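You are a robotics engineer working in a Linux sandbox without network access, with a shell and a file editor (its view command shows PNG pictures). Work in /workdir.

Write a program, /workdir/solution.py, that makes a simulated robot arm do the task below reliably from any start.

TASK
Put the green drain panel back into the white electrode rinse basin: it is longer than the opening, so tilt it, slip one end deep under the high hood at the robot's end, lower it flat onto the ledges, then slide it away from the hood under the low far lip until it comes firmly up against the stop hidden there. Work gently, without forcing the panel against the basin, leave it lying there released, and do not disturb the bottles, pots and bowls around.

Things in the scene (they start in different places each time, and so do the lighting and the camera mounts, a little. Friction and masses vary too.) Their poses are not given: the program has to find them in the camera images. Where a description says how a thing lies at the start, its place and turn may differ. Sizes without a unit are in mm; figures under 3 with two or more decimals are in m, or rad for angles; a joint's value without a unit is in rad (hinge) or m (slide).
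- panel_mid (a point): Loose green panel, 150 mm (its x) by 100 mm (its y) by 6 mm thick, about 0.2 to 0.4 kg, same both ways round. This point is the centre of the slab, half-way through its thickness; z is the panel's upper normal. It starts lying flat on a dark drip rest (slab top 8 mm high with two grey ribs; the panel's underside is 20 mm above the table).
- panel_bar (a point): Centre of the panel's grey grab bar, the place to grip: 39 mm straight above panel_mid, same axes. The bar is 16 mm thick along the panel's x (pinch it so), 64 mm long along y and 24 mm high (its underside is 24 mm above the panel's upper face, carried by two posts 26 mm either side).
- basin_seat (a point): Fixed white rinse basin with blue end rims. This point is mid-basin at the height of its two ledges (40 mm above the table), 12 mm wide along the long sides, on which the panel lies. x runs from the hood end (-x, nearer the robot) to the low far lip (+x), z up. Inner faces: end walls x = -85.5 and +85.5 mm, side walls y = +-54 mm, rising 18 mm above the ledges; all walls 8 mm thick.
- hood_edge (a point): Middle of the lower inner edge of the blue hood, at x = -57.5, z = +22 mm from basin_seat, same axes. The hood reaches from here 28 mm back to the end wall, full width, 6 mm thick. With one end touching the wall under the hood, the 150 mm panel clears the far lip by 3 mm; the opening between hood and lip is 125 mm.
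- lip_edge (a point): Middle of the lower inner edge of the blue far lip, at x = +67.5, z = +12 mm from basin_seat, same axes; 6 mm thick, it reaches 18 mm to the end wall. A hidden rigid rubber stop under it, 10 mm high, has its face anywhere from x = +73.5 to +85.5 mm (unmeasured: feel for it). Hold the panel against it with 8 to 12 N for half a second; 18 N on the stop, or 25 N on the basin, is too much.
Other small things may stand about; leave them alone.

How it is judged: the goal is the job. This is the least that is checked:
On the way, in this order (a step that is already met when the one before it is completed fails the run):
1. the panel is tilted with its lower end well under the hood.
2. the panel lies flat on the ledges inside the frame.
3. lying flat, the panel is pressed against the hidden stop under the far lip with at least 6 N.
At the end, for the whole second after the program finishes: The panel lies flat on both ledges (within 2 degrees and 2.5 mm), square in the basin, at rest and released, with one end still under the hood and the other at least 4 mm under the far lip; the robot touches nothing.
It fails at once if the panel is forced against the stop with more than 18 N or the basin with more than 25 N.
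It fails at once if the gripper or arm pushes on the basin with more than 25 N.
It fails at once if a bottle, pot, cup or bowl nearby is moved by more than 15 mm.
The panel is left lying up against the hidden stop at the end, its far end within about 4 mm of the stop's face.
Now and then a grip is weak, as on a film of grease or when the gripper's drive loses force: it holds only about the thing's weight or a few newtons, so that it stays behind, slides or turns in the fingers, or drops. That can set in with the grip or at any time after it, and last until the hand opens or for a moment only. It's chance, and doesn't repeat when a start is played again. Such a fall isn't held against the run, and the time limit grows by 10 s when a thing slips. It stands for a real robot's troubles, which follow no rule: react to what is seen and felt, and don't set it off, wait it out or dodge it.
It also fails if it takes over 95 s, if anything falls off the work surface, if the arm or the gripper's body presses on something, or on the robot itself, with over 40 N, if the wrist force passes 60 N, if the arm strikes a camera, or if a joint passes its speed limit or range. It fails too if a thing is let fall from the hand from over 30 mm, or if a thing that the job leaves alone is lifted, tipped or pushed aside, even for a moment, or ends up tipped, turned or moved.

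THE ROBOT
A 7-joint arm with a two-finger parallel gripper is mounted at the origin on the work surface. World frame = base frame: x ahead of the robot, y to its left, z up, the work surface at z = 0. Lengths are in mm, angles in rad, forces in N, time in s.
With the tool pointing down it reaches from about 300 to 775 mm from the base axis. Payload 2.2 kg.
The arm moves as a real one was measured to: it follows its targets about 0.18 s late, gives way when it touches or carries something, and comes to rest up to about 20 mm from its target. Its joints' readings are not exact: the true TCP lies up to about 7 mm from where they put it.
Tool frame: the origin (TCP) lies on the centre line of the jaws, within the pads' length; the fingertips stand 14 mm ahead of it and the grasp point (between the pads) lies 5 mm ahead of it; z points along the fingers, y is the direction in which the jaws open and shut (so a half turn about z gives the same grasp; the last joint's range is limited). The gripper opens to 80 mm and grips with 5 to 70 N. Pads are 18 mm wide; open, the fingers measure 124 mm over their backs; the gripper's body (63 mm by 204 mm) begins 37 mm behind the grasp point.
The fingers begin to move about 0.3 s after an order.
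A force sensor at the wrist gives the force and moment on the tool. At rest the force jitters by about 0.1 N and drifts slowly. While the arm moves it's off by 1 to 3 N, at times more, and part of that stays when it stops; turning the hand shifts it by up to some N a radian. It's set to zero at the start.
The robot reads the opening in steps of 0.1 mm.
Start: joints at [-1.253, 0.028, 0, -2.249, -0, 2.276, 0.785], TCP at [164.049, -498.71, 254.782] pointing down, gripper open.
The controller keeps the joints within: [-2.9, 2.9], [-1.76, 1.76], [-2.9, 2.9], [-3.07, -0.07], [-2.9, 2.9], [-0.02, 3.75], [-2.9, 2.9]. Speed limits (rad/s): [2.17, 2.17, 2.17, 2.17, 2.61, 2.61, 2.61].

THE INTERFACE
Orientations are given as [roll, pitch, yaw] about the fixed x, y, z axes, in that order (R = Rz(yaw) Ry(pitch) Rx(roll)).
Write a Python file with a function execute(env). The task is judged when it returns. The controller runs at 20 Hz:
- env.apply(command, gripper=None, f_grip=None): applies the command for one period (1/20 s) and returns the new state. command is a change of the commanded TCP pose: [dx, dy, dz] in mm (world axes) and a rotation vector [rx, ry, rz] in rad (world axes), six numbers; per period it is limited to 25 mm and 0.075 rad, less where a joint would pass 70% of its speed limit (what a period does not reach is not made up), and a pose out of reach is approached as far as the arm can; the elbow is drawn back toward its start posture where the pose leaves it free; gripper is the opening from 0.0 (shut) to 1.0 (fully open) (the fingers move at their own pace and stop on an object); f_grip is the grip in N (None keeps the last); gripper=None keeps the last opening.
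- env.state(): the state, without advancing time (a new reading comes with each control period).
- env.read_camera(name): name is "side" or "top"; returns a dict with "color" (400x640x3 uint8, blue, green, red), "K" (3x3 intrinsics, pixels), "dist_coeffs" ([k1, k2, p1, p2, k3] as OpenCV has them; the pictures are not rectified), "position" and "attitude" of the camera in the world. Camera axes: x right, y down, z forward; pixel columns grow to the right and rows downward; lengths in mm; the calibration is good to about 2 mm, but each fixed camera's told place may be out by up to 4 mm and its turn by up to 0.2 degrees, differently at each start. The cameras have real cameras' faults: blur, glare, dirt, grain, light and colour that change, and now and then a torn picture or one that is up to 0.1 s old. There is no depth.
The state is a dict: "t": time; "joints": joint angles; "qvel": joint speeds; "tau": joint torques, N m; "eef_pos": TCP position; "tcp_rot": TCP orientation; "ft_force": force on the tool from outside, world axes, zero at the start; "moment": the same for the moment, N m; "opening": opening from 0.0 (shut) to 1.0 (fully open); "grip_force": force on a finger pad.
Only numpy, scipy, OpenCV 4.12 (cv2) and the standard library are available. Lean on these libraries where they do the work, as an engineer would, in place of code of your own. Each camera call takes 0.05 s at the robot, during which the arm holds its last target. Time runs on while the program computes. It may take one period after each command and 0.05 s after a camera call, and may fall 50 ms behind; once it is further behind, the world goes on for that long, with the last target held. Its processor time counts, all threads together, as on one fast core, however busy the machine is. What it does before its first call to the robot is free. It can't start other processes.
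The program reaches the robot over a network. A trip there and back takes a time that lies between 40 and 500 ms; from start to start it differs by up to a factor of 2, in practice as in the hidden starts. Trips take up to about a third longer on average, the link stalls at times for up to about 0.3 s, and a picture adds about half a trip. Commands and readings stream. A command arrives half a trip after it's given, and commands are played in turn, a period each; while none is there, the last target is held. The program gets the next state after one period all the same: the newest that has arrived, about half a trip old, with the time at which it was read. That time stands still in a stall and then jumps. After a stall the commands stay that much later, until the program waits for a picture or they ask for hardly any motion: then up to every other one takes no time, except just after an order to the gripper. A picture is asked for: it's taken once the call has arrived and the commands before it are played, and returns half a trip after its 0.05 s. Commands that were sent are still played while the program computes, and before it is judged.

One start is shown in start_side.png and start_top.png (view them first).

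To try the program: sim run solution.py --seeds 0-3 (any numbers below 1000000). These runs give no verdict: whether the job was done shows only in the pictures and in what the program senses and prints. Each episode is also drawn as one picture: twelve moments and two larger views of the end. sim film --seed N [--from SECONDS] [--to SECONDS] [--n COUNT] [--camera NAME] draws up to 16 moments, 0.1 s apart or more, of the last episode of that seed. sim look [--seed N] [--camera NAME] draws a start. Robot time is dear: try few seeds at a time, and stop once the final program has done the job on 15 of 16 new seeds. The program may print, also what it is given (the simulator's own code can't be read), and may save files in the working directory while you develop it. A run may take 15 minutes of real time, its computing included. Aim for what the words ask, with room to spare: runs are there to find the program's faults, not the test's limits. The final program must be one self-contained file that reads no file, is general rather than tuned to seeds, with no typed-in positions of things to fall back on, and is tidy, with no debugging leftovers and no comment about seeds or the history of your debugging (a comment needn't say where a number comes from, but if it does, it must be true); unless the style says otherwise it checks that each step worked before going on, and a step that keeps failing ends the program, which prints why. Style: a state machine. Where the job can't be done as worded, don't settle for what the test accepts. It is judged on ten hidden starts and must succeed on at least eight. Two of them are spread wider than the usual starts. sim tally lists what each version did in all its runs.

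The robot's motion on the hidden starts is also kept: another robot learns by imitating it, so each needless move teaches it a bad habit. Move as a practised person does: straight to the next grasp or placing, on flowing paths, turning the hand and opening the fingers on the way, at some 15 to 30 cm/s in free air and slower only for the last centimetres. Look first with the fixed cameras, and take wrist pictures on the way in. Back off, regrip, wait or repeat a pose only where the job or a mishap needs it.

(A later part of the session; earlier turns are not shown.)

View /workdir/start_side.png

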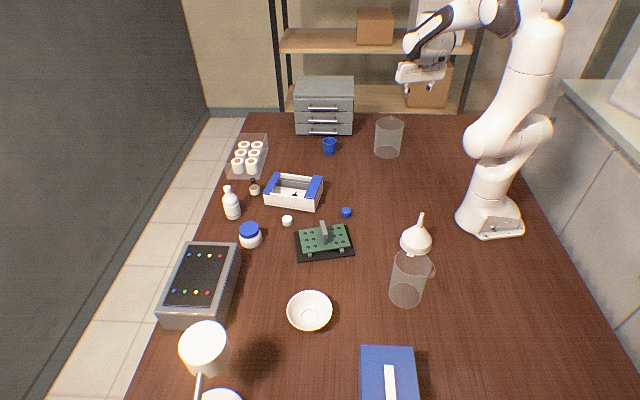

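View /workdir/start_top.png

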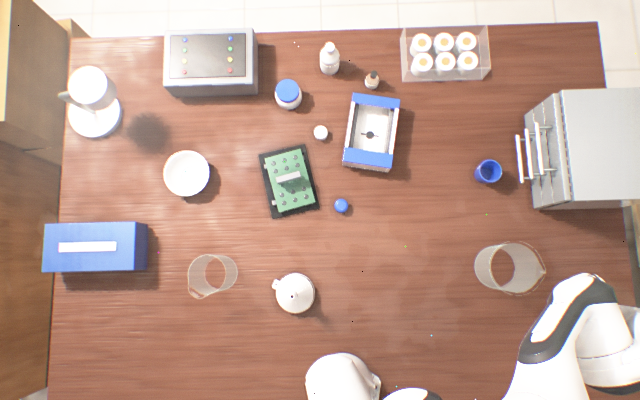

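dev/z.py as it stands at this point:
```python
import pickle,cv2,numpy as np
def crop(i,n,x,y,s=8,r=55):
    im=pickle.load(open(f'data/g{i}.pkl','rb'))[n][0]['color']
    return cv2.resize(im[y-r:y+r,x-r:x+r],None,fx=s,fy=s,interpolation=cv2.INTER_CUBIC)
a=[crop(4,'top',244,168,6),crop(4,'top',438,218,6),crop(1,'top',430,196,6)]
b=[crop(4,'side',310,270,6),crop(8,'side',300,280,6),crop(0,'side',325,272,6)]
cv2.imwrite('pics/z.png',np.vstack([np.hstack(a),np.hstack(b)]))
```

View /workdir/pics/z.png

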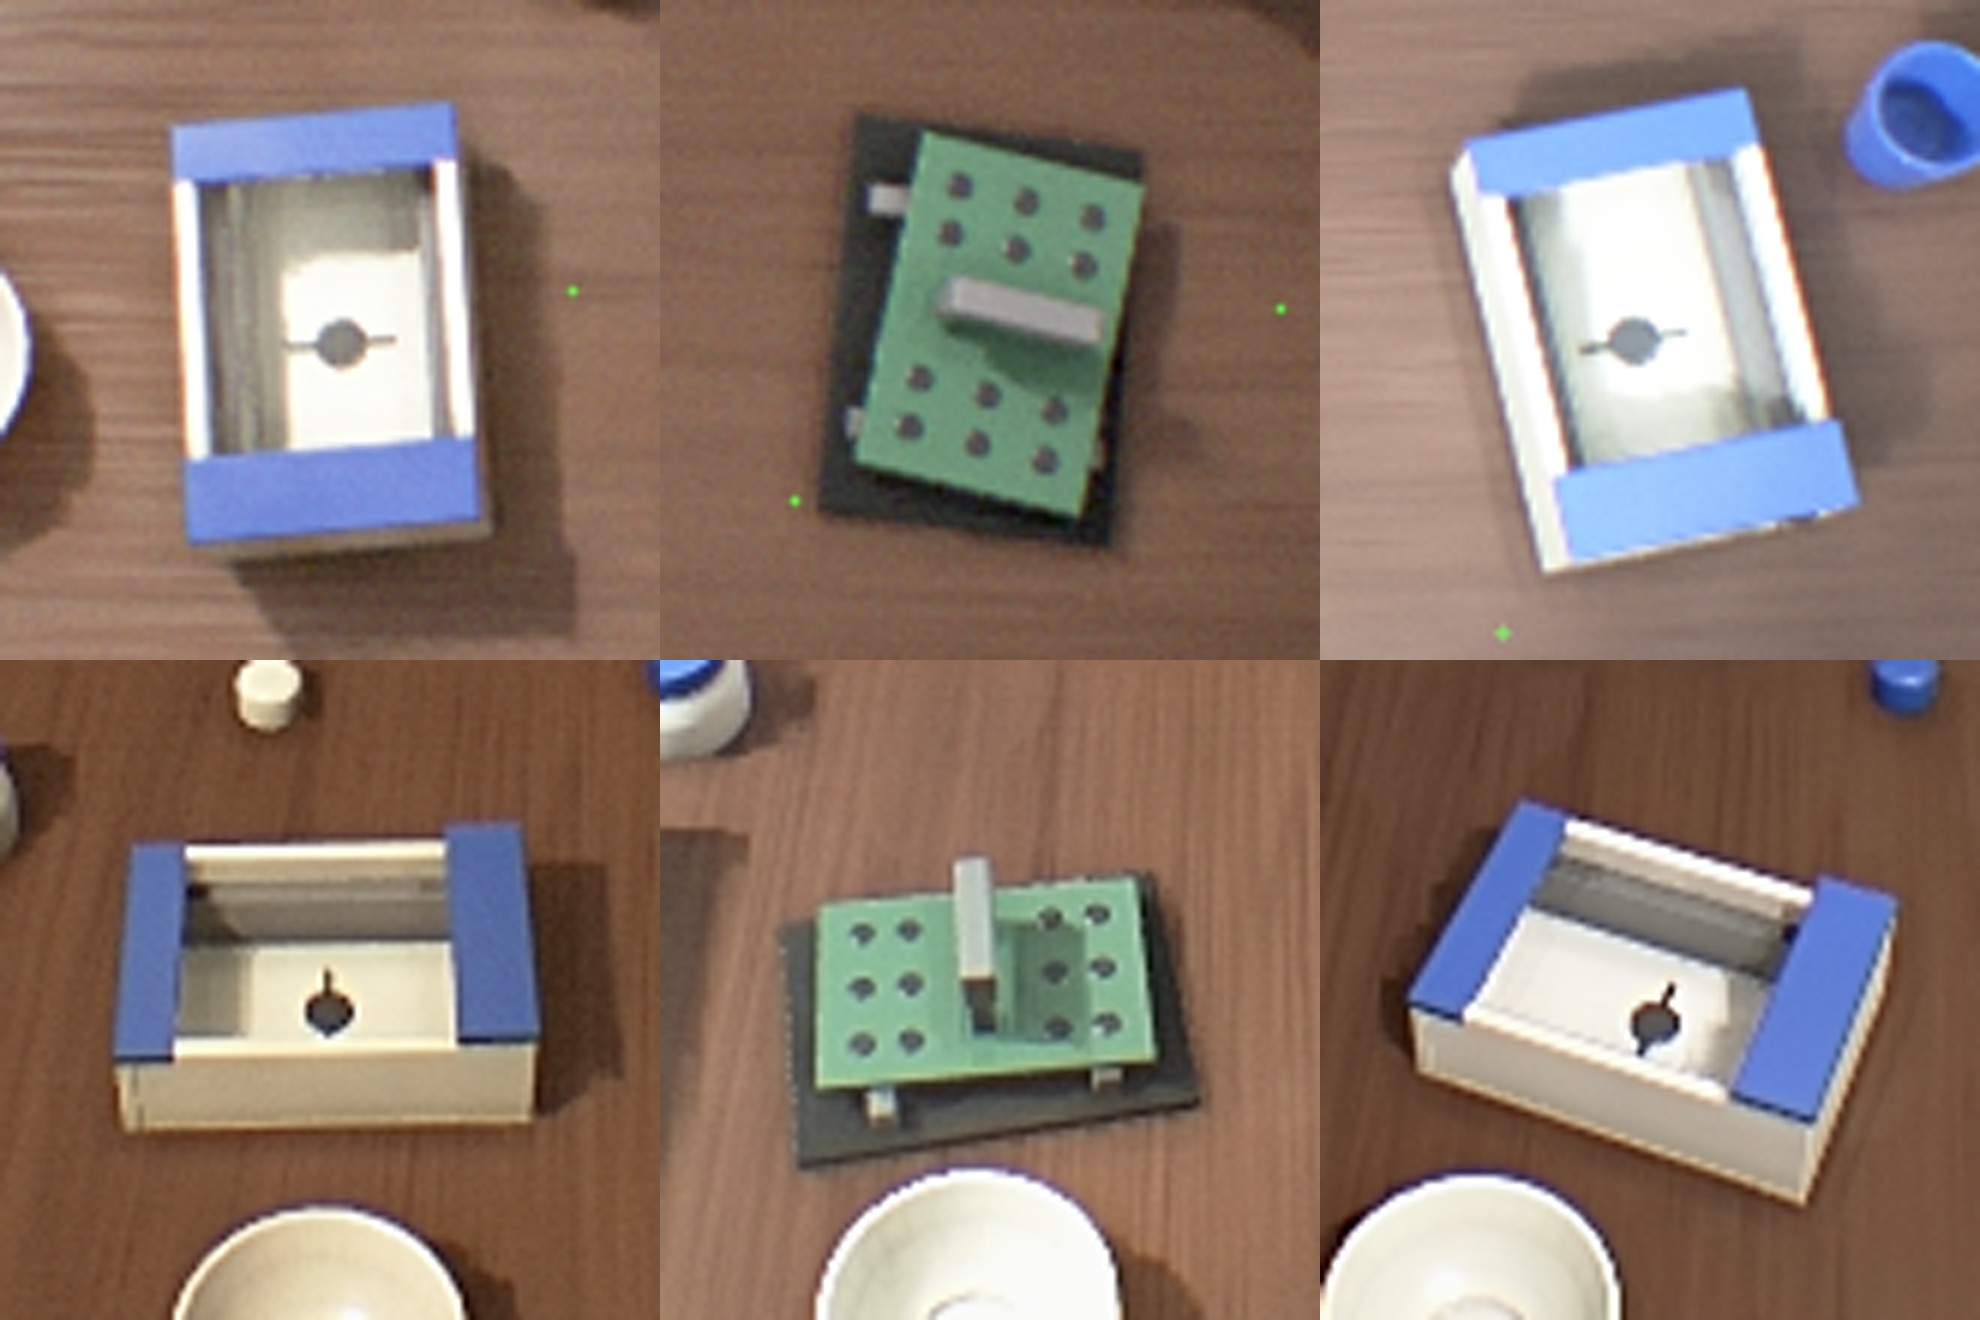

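```bash
cd /workdir; cat > dev/vis.py <<'E'
import cv2
import numpy as np
from scipy.ndimage import map_coordinates
from scipy.optimize import least_squares
from scipy.spatial.transform import Rotation as Rot

cv2.setNumThreads(1)
SEAT_Z=40.; REST_Z=23.
PANEL_BOXES=[((-75,-50,-3),(75,50,3))]
BASIN_BOXES=[((-93.5,-62,22),(-57.5,62,28)),((67.5,-62,12),(93.5,62,18))]
def rz(a): return Rot.from_rotvec([0,0,a]).as_matrix()
def ry(a): return Rot.from_rotvec([0,a,0]).as_matrix()
class Pose:
    def __init__(s,p,R): s.p=np.array(p,float); s.R=np.array(R,float)
    def __call__(s,q): return np.asarray(q,float)@s.R.T+s.p
    def __matmul__(s,o): return Pose(s(o.p),s.R@o.R)
    def inv(s): return Pose(-s.R.T@s.p,s.R.T)
    @property
    def yaw(s): return np.arctan2(s.R[1,0],s.R[0,0])
class View:
    def __init__(s,shot):
        s.K=shot['K']; s.dist=shot['dist_coeffs']
        s.pose=Pose(shot['position'],Rot.from_euler('xyz',shot['attitude']).as_matrix())
        b,g,r=cv2.split(shot['color'].astype(np.float32))
        s.color=shot['color']
        s.maps={'green':cv2.GaussianBlur(g-(r+b)/2,(0,0),.7),'blue':cv2.GaussianBlur(b-r,(0,0),.7)}
    def project(s,pts):
        q=s.pose.inv()(pts.reshape(-1,3))
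        x,y=q[:,0]/q[:,2],q[:,1]/q[:,2]
        k1,k2,p1,p2,k3=s.dist
        r2=x*x+y*y; f=1+r2*(k1+r2*(k2+r2*k3))
        u=x*f+2*p1*x*y+p2*(r2+2*x*x); v=y*f+p1*(r2+2*y*y)+2*p2*x*y
        return np.c_[s.K[0,0]*u+s.K[0,2],s.K[1,1]*v+s.K[1,2]].reshape(pts.shape[:-1]+(2,))
CELL=4.
GX,GY=np.arange(200,900,CELL),np.arange(-600,600,CELL)
def plan(view,colour,z):
    X,Y=np.meshgrid(GX,GY)
    uv=view.project(np.dstack([X,Y,np.full_like(X,z)])).astype(np.float32)
    return cv2.remap(view.maps[colour],uv[...,0],uv[...,1],cv2.INTER_LINEAR)
def search(views,colour,boxes,z0,yaws):
    top=z0+np.mean([hi[2] for _,hi in boxes])
    img=sum(plan(v,colour,top) for v in views)
    n=30; best=(-1,)
    for yaw in yaws:
        t=np.zeros((2*n+1,2*n+1),np.float32)
        for lo,hi in boxes:
            c=np.array([[lo[0],lo[1]],[hi[0],lo[1]],[hi[0],hi[1]],[lo[0],hi[1]]])@rz(yaw)[:2,:2].T
            cv2.fillConvexPoly(t,np.round((c/CELL+n)*16).astype(np.int32),1.,shift=4)
        m=cv2.matchTemplate(img,cv2.GaussianBlur(t,(0,0),1.),cv2.TM_CCOEFF_NORMED)
        _,v,_,(i,j)=cv2.minMaxLoc(m)
        if v>best[0]: best=(v,Pose([GX[i+n],GY[j+n],z0],rz(yaw)))
    return best
def outline(boxes,pose,eye,step=5.):
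    e=pose.inv()(eye); P=[];T=[];N=[]
    for lo,hi in boxes:
        for ax in (0,1):
            for sg,c in ((-1,lo[ax]),(1,hi[ax])):
                o=1-ax
                s=np.linspace(lo[o]+5,hi[o]-5,int((hi[o]-lo[o]-10)/step)+1)
                p=np.zeros((len(s),3)); p[:,ax]=c; p[:,o]=s
                p[:,2]=hi[2]-(3. if sg*(e[ax]-c)>0 else 0)
                P.append(p); T.append(np.tile(np.eye(3)[o],(len(s),1))); N.append(np.tile(sg*np.eye(3)[ax],(len(s),1)))
    return np.vstack(P),np.vstack(T),np.vstack(N)
def edges(view,colour,boxes,pose,reach):
    P,T,N=outline(boxes,pose,view.pose.p)
    uv=view.project(pose(P)); t=view.project(pose(P+T))-uv; t/=np.linalg.norm(t,axis=1)[:,None]
    n=np.c_[t[:,1],-t[:,0]]; n*=np.sign(np.sum(n*(view.project(pose(P+N))-uv),1))[:,None]
    s=np.arange(-reach-1,reach+1.01,.25)
    q=uv[:,None,None]+s[None,:,None,None]*n[:,None,None]+np.array([-1,0,1.])[None,None,:,None]*t[:,None,None]
    prof=map_coordinates(view.maps[colour],[q[...,1],q[...,0]],order=1,mode='nearest').mean(2)
    fall=prof[:,:-8]-prof[:,8:]; s=s[4:-4]
    k=fall.argmax(1); h=fall.max(1)
    w=np.clip(fall-.7*h[:,None],0,None)*(abs(s[None]-s[k][:,None])<1.6)
    off=(w*s).sum(1)/(w.sum(1)+1e-9)
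    ok=(h>max(.4*np.percentile(h,80),5))&(k>0)&(k<len(s)-1)
    return P[ok],n[ok],(uv+off[:,None]*n)[ok],len(P)
def fit(views,colour,boxes,pose,free=(0,1,5),reaches=(5,3,2)):
    free=list(free)
    for reach in reaches:
        obs=[edges(v,colour,boxes,pose,reach) for v in views]
        def moved(x):
            d=np.zeros(6); d[free]=x
            return Pose(pose.p+d[:3],Rot.from_rotvec(d[3:]/75).as_matrix()@pose.R)
        def res(x):
            m=moved(x)
            return np.concatenate([np.sum((v.project(m(P))-uv)*n,1) for v,(P,n,uv,_) in zip(views,obs)]+[x*.02])
        r=least_squares(res,np.zeros(len(free)),loss='cauchy',f_scale=reach/5,max_nfev=15)
        pose=moved(r.x)
    e=r.fun[:-len(free)]
    return pose,np.sum(abs(e)<.8)/sum(o[3] for o in obs),np.median(abs(e))
E
cat > dev/t1.py <<'E'
import sys,pickle,time;sys.path.insert(0,'dev')
from vis import *
np.set_printoptions(precision=1,suppress=True)
tiles=[]
for i in range(12):
    d=pickle.load(open(f'data/g{i}.pkl','rb'))
    V=[View(d['top'][0]),View(d['side'][0])];V2=[View(d['top'][1]),View(d['side'][1])]
    D=[]
    for col,bx,z,yaws in (('green',PANEL_BOXES,REST_Z,np.radians(np.arange(-90,90,6))),('blue',BASIN_BOXES,SEAT_Z,np.radians(np.arange(-90,90,6)))):
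        t=time.time();sc,p=search(V,col,bx,z,yaws);t1=time.time()-t
        o=[fit([v],col,bx,p) for v in V+V2]; t2=time.time()-t-t1
        f=lambda q:np.r_[q.p[:2],np.degrees(q.yaw)]
        print(i,col,round(sc,2),f(o[0][0]),'side-top',f(o[1][0])-f(o[0][0]),'rep',f(o[2][0])-f(o[0][0]),f(o[3][0])-f(o[1][0]),'q %.2f %.2f %.2f %.2f'%(o[0][1],o[0][2],o[1][1],o[1][2]),'%.2f %.2f'%(t1,t2))
        if col=='green':
            X,Y=np.meshgrid(np.arange(-90,90,.5),np.arange(-65,65,.5))
            uv=V[0].project(o[0][0](np.dstack([X,Y,X*0+3]))).astype(np.float32)
            tiles.append(cv2.remap(V[0].color,uv[...,0],uv[...,1],cv2.INTER_CUBIC).astype(float))
m=np.mean(tiles,0); cv2.imwrite('pics/z.png',cv2.resize(m,None,fx=3,fy=3))
g=m[...,1]; 
n,l,st,c=cv2.connectedComponentsWithStats((g<np.median(g[60:200,60:300])-30).astype(np.uint8))
for k in range(n): print(st[k,4]/4,c[k]/2-[90,65])
E
python3 dev/t1.py
```

View /workdir/pics/z.png

```text
0 green 0.94 [471.9 -75.5  33. ] side-top [-5.5  2.8  0.4] rep [-0. -0.  0.] [-0.  -0.1 -0.1] q 1.00 0.10 0.94 0.10 0.02 0.03
0 blue 0.92 [509.6 270.3 -16. ] side-top [-5.6  2.1 -0.7] rep [-0.  -0.  -0.1] [-0.  -0.1 -0. ] q 0.81 0.42 0.91 0.36 0.02 0.05
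1 green 0.94 [550.9  90.8 -18.9] side-top [ 2.4 -6.7  0.1] rep [-0. -0. -0.] [ 0.   0.  -0.1] q 1.00 0.16 0.94 0.04 0.02 0.03
1 blue 0.85 [ 473.5 -259.1    8.7] side-top [ 1.9 -4.7  0.2] rep [-0.1  0.1 -0. ] [-0.   0.1 -0. ] q 0.74 0.43 0.97 0.15 0.02 0.04
2 green 0.93 [ 598.  -188.2    2.3] side-top [1.7 7.  0.2] rep [0.4 0.3 0. ] [ 0.1 -0.   0. ] q 0.95 0.27 0.96 0.13 0.02 0.03
2 blue 0.93 [619.7 154.4 -14.4] side-top [0.8 5.7 0.4] rep [-0.1 -0.3  0.1] [-0.  -0.1 -0. ] q 0.97 0.47 0.98 0.22 0.02 0.04
3 green 0.94 [ 629.3 -226.4   -1.1] side-top [5.8 5.9 1.6] rep [0. 0. 0.] [ 0.1 -0.3 -0.6] q 1.00 0.06 0.97 0.22 0.02 0.03
3 blue 0.92 [483.  293.8 -14.7] side-top [2.  1.3 0.3] rep [-0. -0. -0.] [-0.   0.3  0.1] q 1.00 0.32 1.00 0.15 0.02 0.04
4 green 0.94 [ 419.7 -276.1  -12.7] side-top [-1.  -0.2 -0.2] rep [ 0.1 -0.1 -0. ] [ 0.1  0.1 -0.4] q 1.00 0.12 0.96 0.19 0.02 0.03
4 blue 0.94 [536.6 246.1   6. ] side-top [-0.9  5.  -0.2] rep [-0.1  1.1  0. ] [-0.   0.1  0. ] q 0.94 0.22 0.91 0.29 0.02 0.04
5 green 0.95 [ 574.4 -201.2   41.1] side-top [ 2.   1.4 -0. ] rep [-0.  0. -0.] [ 0.1 -0.  -0.2] q 0.98 0.18 0.92 0.14 0.02 0.04
5 blue 0.86 [508.9 275.1  -9.3] side-top [-0.1  0.1 -0.1] rep [ 0.   0.1 -0. ] [-0. -0. -0.] q 0.61 0.46 0.77 0.40 0.02 0.05
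6 green 0.95 [ 553.4 -262.5  -17.4] side-top [-1.6 -5.9  0. ] rep [ 0.1 -0.  -0. ] [ 0.1  0.1 -0.1] q 1.00 0.09 0.94 0.13 0.02 0.03
6 blue 0.92 [542.8 243.4   9.7] side-top [-2.4 -5.3  0. ] rep [-0.   0.1  0. ] [-0.  0. -0.] q 0.97 0.27 1.00 0.27 0.02 0.04
7 green 0.89 [ 632.8 -204.6  -36.5] side-top [ 1.1  0.8 -0.3] rep [-0.2 -0.7  0.4] [-0.6 -0.   0.1] q 0.99 0.22 0.90 0.14 0.02 0.03
7 blue 0.92 [602.9 254.5  -4.1] side-top [ 2.   0.5 -0.7] rep [0.2 0.3 0.1] [ 0. -0. -0.] q 0.99 0.28 1.00 0.26 0.02 0.04
8 green 0.94 [566.3 307.6   7.8] side-top [ 3.1  1.4 -0.1] rep [-0. -0.  0.] [0. 0. 0.] q 1.00 0.09 0.97 0.15 0.02 0.03
8 blue 0.88 [ 532.7 -275.8   -9.3] side-top [ 3.3  2.  -0.1] rep [ 0. -0. -0.] [-0.1 -0.   0. ] q 0.98 0.25 0.98 0.19 0.02 0.04
9 green 0.9 [616.6 124.9 -15.4] side-top [-6.   8.4  0.8] rep [-3.5  0.9  1.3] [0. 0. 0.] q 0.56 0.42 0.96 0.10 0.02 0.04
9 blue 0.86 [ 619.9 -125.1    9.3] side-top [-2.7 13.6  0.5] rep [-0.2  0.1 -0. ] [-0. -0. -0.] q 0.59 0.55 1.00 0.07 0.02 0.04
10 green 0.93 [ 447.3 -276.8   14.7] side-top [0.  8.1 0.6] rep [-0. -0. -0.] [ 0.1 -0.  -0.1] q 1.00 0.10 0.95 0.12 0.02 0.03
10 blue 0.94 [616.4 162.5 -12.2] side-top [-3.   5.2 -0. ] rep [-0.  -0.1  0. ] [-0.  0. -0.] q 0.86 0.22 1.00 0.19 0.02 0.04
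11 green 0.95 [ 612.7 -177.1    1.6] side-top [ 8.3 -2.8 -0.2] rep [0.4 0.2 0.2] [-0.   0.1 -0. ] q 1.00 0.14 0.97 0.11 0.02 0.04
11 blue 0.93 [537.7 150.1 -16.1] side-top [ 8.  -3.5 -0.2] rep [0.2 0.2 0.3] [0.  0.1 0. ] q 0.74 0.25 1.00 0.26 0.02 0.04
13844.25 [-0.2  0.6]
8403.75 [-0.2 -1.4]
78.25 [-55.  -30.4]
96.75 [ 32.6 -30.2]
87.75 [-32.9 -30.2]
72.0 [ 55.1 -30.4]
123.5 [ -7.3 -17.1]
90.75 [-32.8  -0.4]
105.0 [32.5 -0.3]
75.75 [-54.7  -0.5]
75.25 [54.9 -0.2]
7.5 [-6.9  9. ]
1.0 [-6.2 15.5]
22.75 [-4.2 24.7]
85.25 [-32.7  29.6]
85.0 [32.8 29.4]
73.75 [-54.7  29.6]
71.75 [55.  29.8]
[ WARN:0@1.842] global loadsave.cpp:1063 imwrite_ Unsupported depth image for selected encoder is fallbacked to CV_8U.
```

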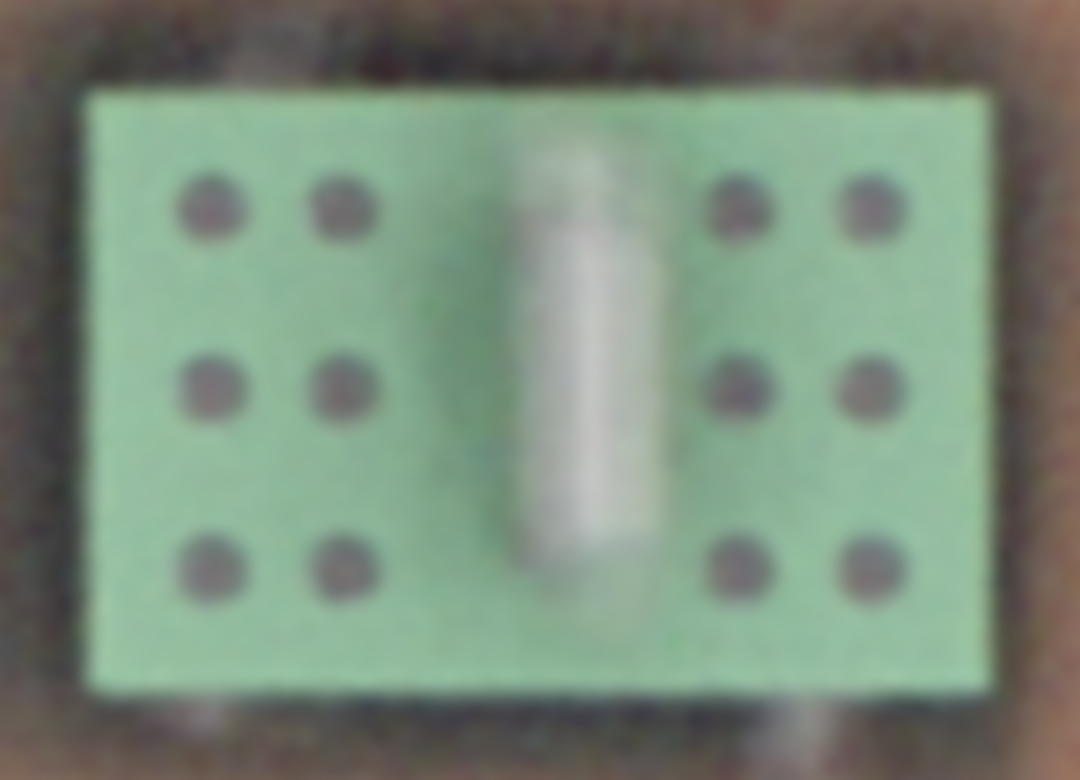

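```bash
cd /workdir; cat > dev/wrap.py <<'E'

# ---- dev logging wrapper
import pickle as _pk, os as _os, hashlib as _h
_execute = execute
class _Env:
    def __init__(s, env): s.env=env; s.log=[]; s.shots=[]; s.marks=[]
    def state(s): return s.env.state()
    def apply(s,c,gripper=None,f_grip=None):
        st=s.env.apply(c,gripper=gripper,f_grip=f_grip); s.log.append((np.array(c,float),gripper,st,dict(_DBG))); return st
    def read_camera(s,n):
        r=s.env.read_camera(n); s.shots.append((len(s.log),n,r,s.env.state())); return r
_DBG={}
def execute(env):
    e=_Env(env); s0=env.state()
    try: _execute(e)
    finally:
        tag='%d_%d'%tuple(e.shots[0][2]['position'][:2]*10)
        _pk.dump(dict(log=e.log,shots=e.shots,s0=s0,dbg=_DBG),open(f'/workdir/data/r_{tag}.pkl','wb')); print('LOG',tag)
E
cat > dev/e1.py <<'E'
def execute(env):
    V=[View(env.read_camera(n)) for n in ('top','side')]
    ya=np.radians(np.arange(-90,90,6))
    P=fit(V,'green',PANEL_BOXES,search(V,'green',PANEL_BOXES,REST_Z,ya)[1])[0]
    B=fit(V,'blue',BASIN_BOXES,search(V,'blue',BASIN_BOXES,SEAT_Z,ya)[1])[0]
    print(P.p,P.yaw,B.p,B.yaw)
    s=env.state()
    S={'p':s['eef_pos'].copy(),'R':Rot.from_euler('xyz',s['tcp_rot']).as_matrix(),'s':s}
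    def step(p,R,**k):
        _DBG['p']=p.copy(); _DBG['R']=R.copy()
        S['s']=env.apply(np.r_[p-S['p'],Rot.from_matrix(R@S['R'].T).as_rotvec()],**k); S['p'],S['R']=p,R
    def go(d,rv,T,via=None,**k):
        p0,R0=S['p'],S['R']; n=int(T*20); d=np.array(d,float)
        for i in range(1,n+1):
            u=(1-np.cos(np.pi*i/n))/2
            step(p0+(d*u if via is None else 2*u*(1-u)*via+u*u*d),Rot.from_rotvec(np.array(rv)*u).as_matrix()@R0,**k)
    def wait(T,**k): go([0,0,0],[0,0,0],T,**k)
    def err(p,R): return p-S['s']['eef_pos'],Rot.from_matrix(R@Rot.from_euler('xyz',S['s']['tcp_rot']).as_matrix().T).as_rotvec()
    def fix(p,R,n=2):
        for i in range(n):
            wait(.7); e=err(p,R); print('err',e[0].round(1),np.degrees(e[1]).round(2)); go(*e,.5)
        wait(.7); e=err(p,R); print('end',e[0].round(1),np.degrees(e[1]).round(2))
    G=np.array([[0,1,0],[1,0,0],[0,0,-1.]])
    g=P([0,0,44]); Rg=P.R@G
    go(g+[0,0,70]-S['p'],[0,0,P.yaw+np.pi/2+1.253],4,gripper=.7)
    fix(g+[0,0,70],Rg)
    go([0,0,-70],[0,0,0],1.2); fix(g,Rg,1)
    wait(1.5,gripper=0.,f_grip=60)
    go([0,0,100],[0,0,0],1.); wait(1)
    Rb=B.R@ry(-.28); h=B([-40,0,45])+Rb@[75,0,47]
    go(h-S['p'],Rot.from_matrix(Rb@G@Rg.T).as_rotvec(),2.5,via=(h-S['p'])/2+[0,0,20]); fix(h,Rb@G)
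    for n in ('top','side'): env.read_camera(n)
    for ax in range(3):
        for sg in (1,-1):
            p0=S['p']
            for i in range(1,31): step(p0+B.R[:,ax]*sg*i*.4,S['R'])
            wait(.6)
    # touch down
    f0=S['s']['ft_force'].copy()
    for i in range(200):
        step(S['p']+[0,0,-.5],S['R'])
        if S['s']['ft_force'][2]-f0[2]>5: break
    wait(1); print('down',B.inv()(S['s']['eef_pos']-Rb@[75,0,47]),S['s']['ft_force']-f0)
    for n in ('top','side'): env.read_camera(n)
    for i in range(200):
        step(S['p']-B.R[:,0]*.5,S['R'])
        if (S['s']['ft_force']-f0)@B.R[:,0]>7: break
    wait(1); print('wall',B.inv()(S['s']['eef_pos']-Rb@[75,0,47]),S['s']['ft_force']-f0)
E
cat dev/vis.py dev/e1.py dev/wrap.py > dev/_r.py; sim run dev/_r.py --seeds 0-0
```

```text
seed 0: ran (52.08 s, 0.09 s of it while the program computed)
  peaks (forces smoothed over 0.04 s; joint_speed as a share of its limit): {'wrist_N': 11.27, 'joint_speed': 0.5}
  printed:
    [471.35202277 -75.57753225  23.        ] 0.5766250219324621 [508.67210921 270.78109666  40.        ] -0.27770121117952723
    err [ 6.8 -3.8  0.1] [-0.45 -0.76  1.41]
    err [0.2 0.8 0.1] [ 0.16 -0.05 -0.15]
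    end [-0.   1.1  0.3] [ 0.56 -0.09 -0.4 ]
    err [-0.4  0.4  0.4] [ 0.08 -0.05 -0.39]
    end [-0.7  0.9  0.3] [ 0.29 -0.05 -0.4 ]
    err [6.9 0.9 8.8] [ 0.21 -0.66 -1.5 ]
    err [-2.4  1.3  0.7] [ 0.68  0.57 -0.44]
    end [-1.1 -0.9  0.5] [0.03 0.25 0.75]
    down [-3.73138707e+01  1.56627970e+00 -1.51156175e-02] [-1.76997192 -0.88815613  7.70561472]
    wall [-85.27718336   6.17303138   0.98446186] [ 8.47680409 -4.60513943  9.38890832]
    LOG 2732_276
seed 0 drawn, picture: /workdir/pics/film_13_0.png
1 run
```

```bash
cd /workdir; python3 -c "import matplotlib" ; cat > dev/pl.py <<'E'
import sys,pickle;sys.path.insert(0,'dev')
import numpy as np,cv2
from scipy.spatial.transform import Rotation as Rot
def plot(rows,t,fn,W=1800,H=230):
    ims=[]
    for name,Y in rows:
        Y=np.asarray(Y).reshape(len(t),-1); im=np.full((H,W,3),255,np.uint8)
        lo,hi=Y.min(),Y.max(); hi+=1e-6
        fx=lambda x:50+(x-t[0])/(t[-1]-t[0])*(W-60); fy=lambda y:H-15-(y-lo)/(hi-lo)*(H-25)
        for x in range(int(t[0])+1,int(t[-1])+1):
            cv2.line(im,(int(fx(x)),0),(int(fx(x)),H),(230,230,230)); cv2.putText(im,str(x),(int(fx(x)),H-2),0,.35,(0,0,0))
        st=10**np.floor(np.log10((hi-lo)/2)); st*= 2 if (hi-lo)/st>10 else 1
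        for y in np.arange(np.ceil(lo/st)*st,hi,st):
            cv2.line(im,(50,int(fy(y))),(W,int(fy(y))),(220,220,220)); cv2.putText(im,'%.3g'%round(y,6),(0,int(fy(y))+4),0,.4,(0,0,0))
        for k,c in zip(range(Y.shape[1]),[(0,0,255),(0,160,0),(255,0,0),(0,0,0)]):
            cv2.polylines(im,[np.c_[fx(t),fy(Y[:,k])].astype(np.int32)],False,c,1,cv2.LINE_AA)
        cv2.putText(im,name,(60,15),0,.5,(0,0,0)); ims.append(im)
    cv2.imwrite(fn,np.vstack(ims))
if __name__=='__main__':
    d=pickle.load(open(f'data/r_{sys.argv[1]}.pkl','rb')); L=d['log']
    a,b=(float(sys.argv[2]),float(sys.argv[3])) if len(sys.argv)>2 else (0,999)
    L=[l for l in L if a<=l[2]['t']<=b]
    g=lambda k:np.array([l[2][k] for l in L]); t=g('t')
    p=np.array([l[3]['p'] for l in L]); R=Rot.from_matrix([l[3]['R'] for l in L])
    e=p-g('eef_pos'); er=np.degrees((R*Rot.from_euler('xyz',g('tcp_rot')).inv()).as_rotvec())
    plot([('cmd vel',np.array([l[0][:3] for l in L])*20),('cmd-meas',np.clip(e,-25,25)),('rot err',np.clip(er,-4,4)),('F',g('ft_force')),('M',g('moment')),('open,grip',np.c_[g('opening')*80,g('grip_force')]),('dt',np.clip(np.r_[0,np.diff(t)],0,.7))],t,'pics/p.png')
E
python3 dev/pl.py 2732_276; cat > dev/z2.py <<'E'
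import sys,pickle;sys.path.insert(0,'dev')
from vis import *
d=pickle.load(open(f'data/r_{sys.argv[1]}.pkl','rb'))
T=[]
for k,n,r,s in d['shots'][2:]:
    print(k,n,s['t'])
    u,v=View(r).project(s['eef_pos'][None]-[0,0,40])[0].astype(int)
    T.append(cv2.resize(cv2.getRectSubPix(r['color'],(140,140),(int(u),int(v))),None,fx=5,fy=5,interpolation=cv2.INTER_CUBIC))
cv2.imwrite('pics/z.png',np.vstack([np.hstack(T[i:i+2]) for i in range(0,len(T),2)]))
E
python3 dev/z2.py 2732_276
```

View /workdir/pics/p.png

View /workdir/pics/z.png

View /workdir/pics/film_13_0.png

```text
386 top 20.7333
386 side 21.1583
779 top 41.4333
779 side 41.9
Traceback (most recent call last):
  File "<string>", line 1, in <module>
    import matplotlib
ModuleNotFoundError: No module named 'matplotlib'
```

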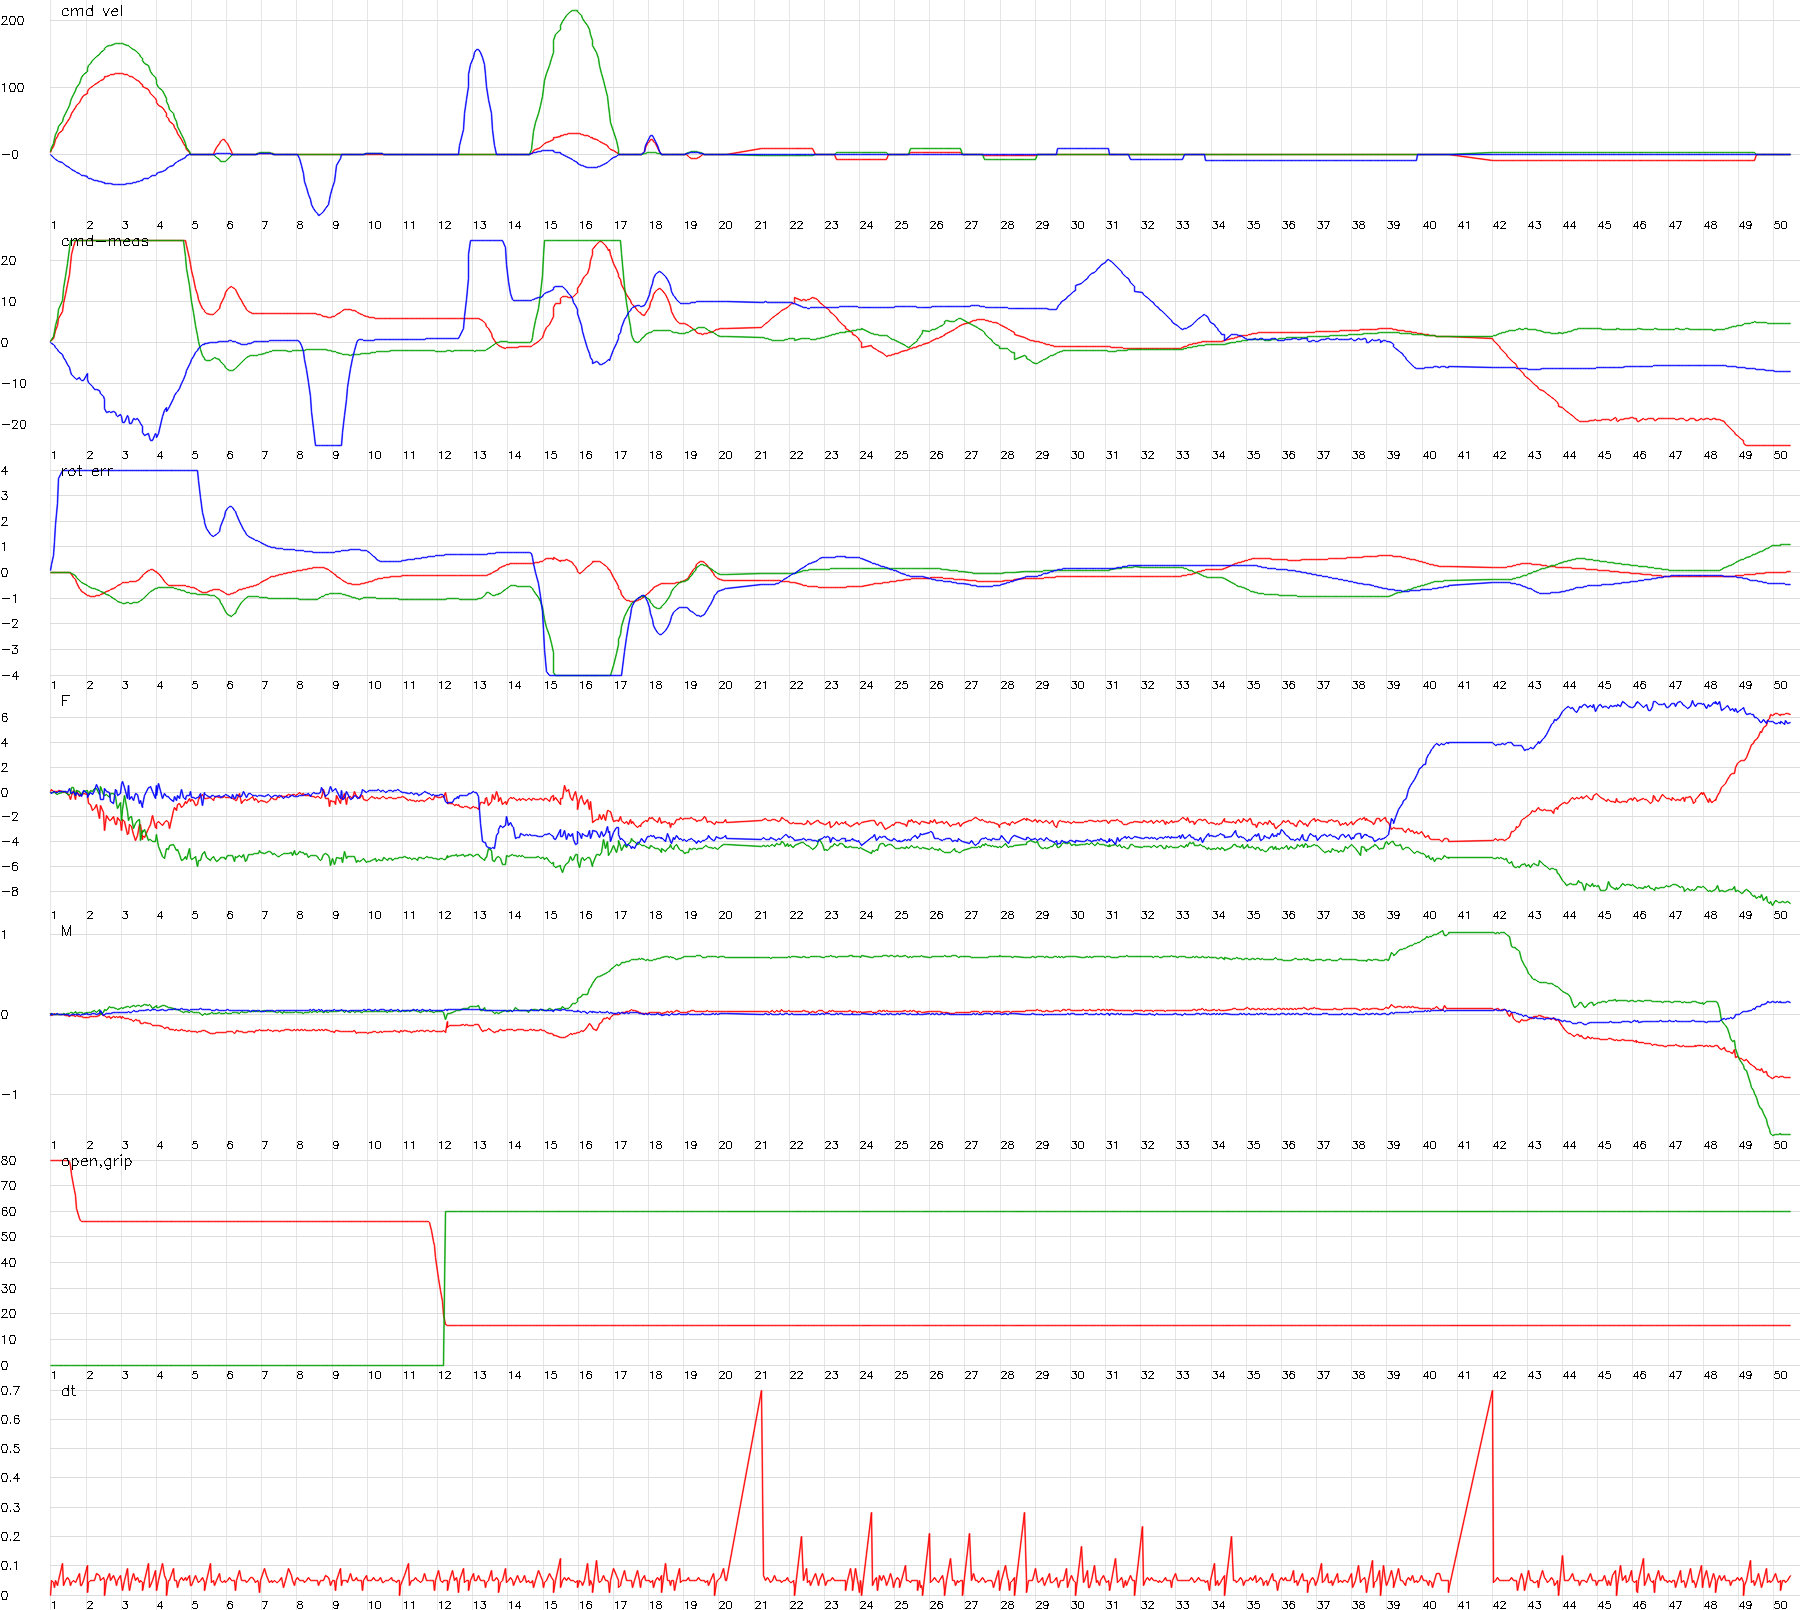

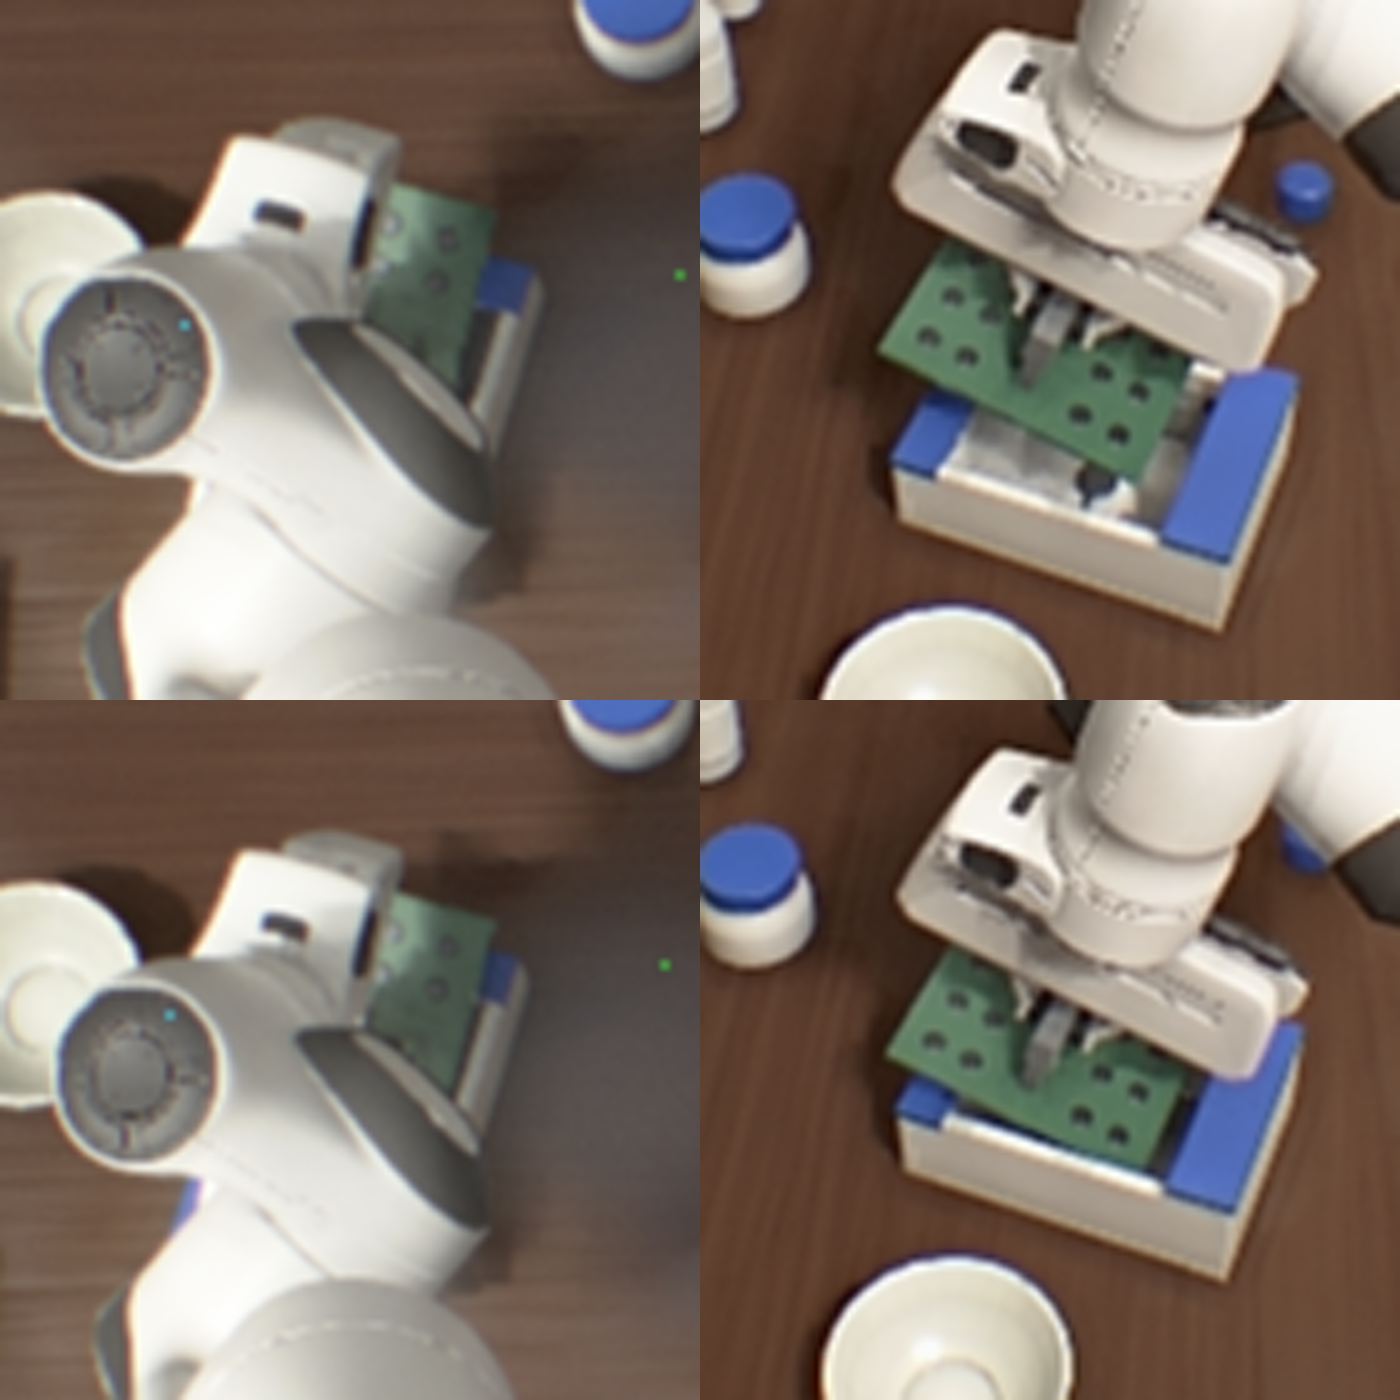

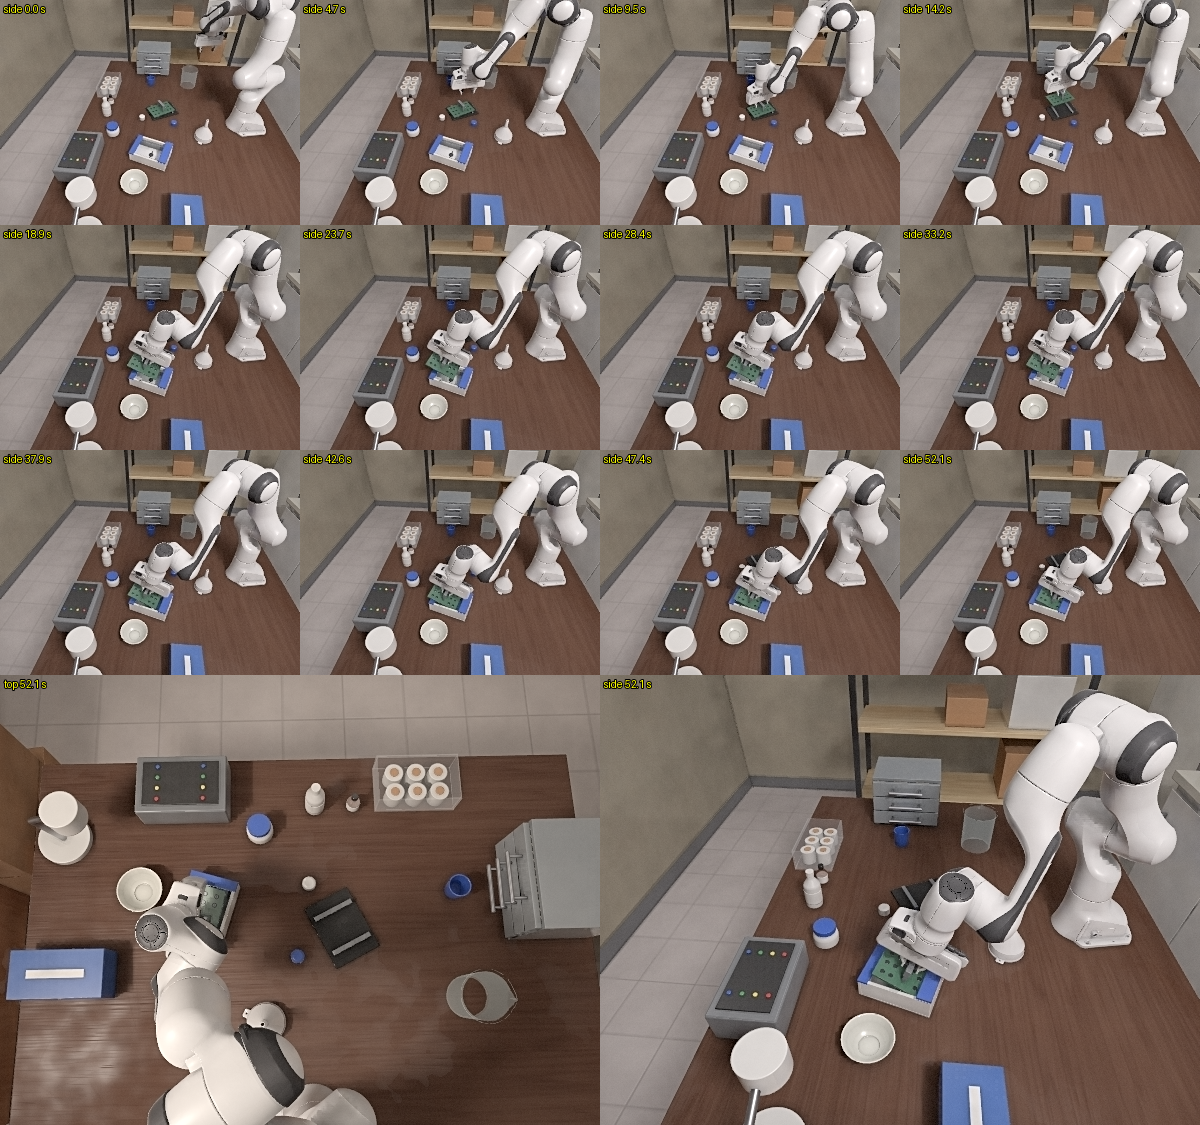

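```bash
cd /workdir; cat > dev/id.py <<'E'
import pickle,numpy as np
from scipy.spatial.transform import Rotation as Rot
d=pickle.load(open('data/r_2732_276.pkl','rb')); L=d['log']
g=lambda k:np.array([l[2][k] for l in L]); t=g('t'); p=np.array([l[3]['p'] for l in L]); x=g('eef_pos')
for a,b in((25,60),(280,310)):
    print([ (k,round(float(np.std((p[a-k:b-k]-x[a:b])[:,1])),1)) for k in range(7,15)])
print([s[3]['t'] for s in d['shots']],t[:3])
F,M=g('ft_force'),g('moment'); R=Rot.from_euler('xyz',g('tcp_rot')).as_matrix()
m=lambda A,a,b:A[(t>a)&(t<b)].mean(0)
for a,b in ((40.4,40.8),(45,48),(49.9,51)):
    Rm=m(R,a,b); print((Rm.T@(m(F,a,b)-m(F,37,38.8))).round(2),(Rm.T@(m(M,a,b)-m(M,37,38.8))).round(3))
print(g('opening')[-1]*80)
E
python3 dev/id.py
```

```text
[(7, 4.7), (8, 4.1), (9, 3.5), (10, 3.1), (11, 2.9), (12, 3.2), (13, 3.8), (14, 4.9)]
[(7, 12.9), (8, 9.4), (9, 6.0), (10, 3.1), (11, 3.7), (12, 7.0), (13, 10.8), (14, 14.7)]
[0.325, 0.8083, 20.7333, 21.1583, 41.4333, 41.9] [0.975  1.025  1.0667]
[-1.18  0.92 -7.54] [ 0.321 -0.072 -0.07 ]
[-2.44  5.54 -9.42] [-0.62  -0.272  0.018]
[-1.59 11.84 -5.92] [-2.33  -0.129 -0.2  ]
15.503105590062113
```

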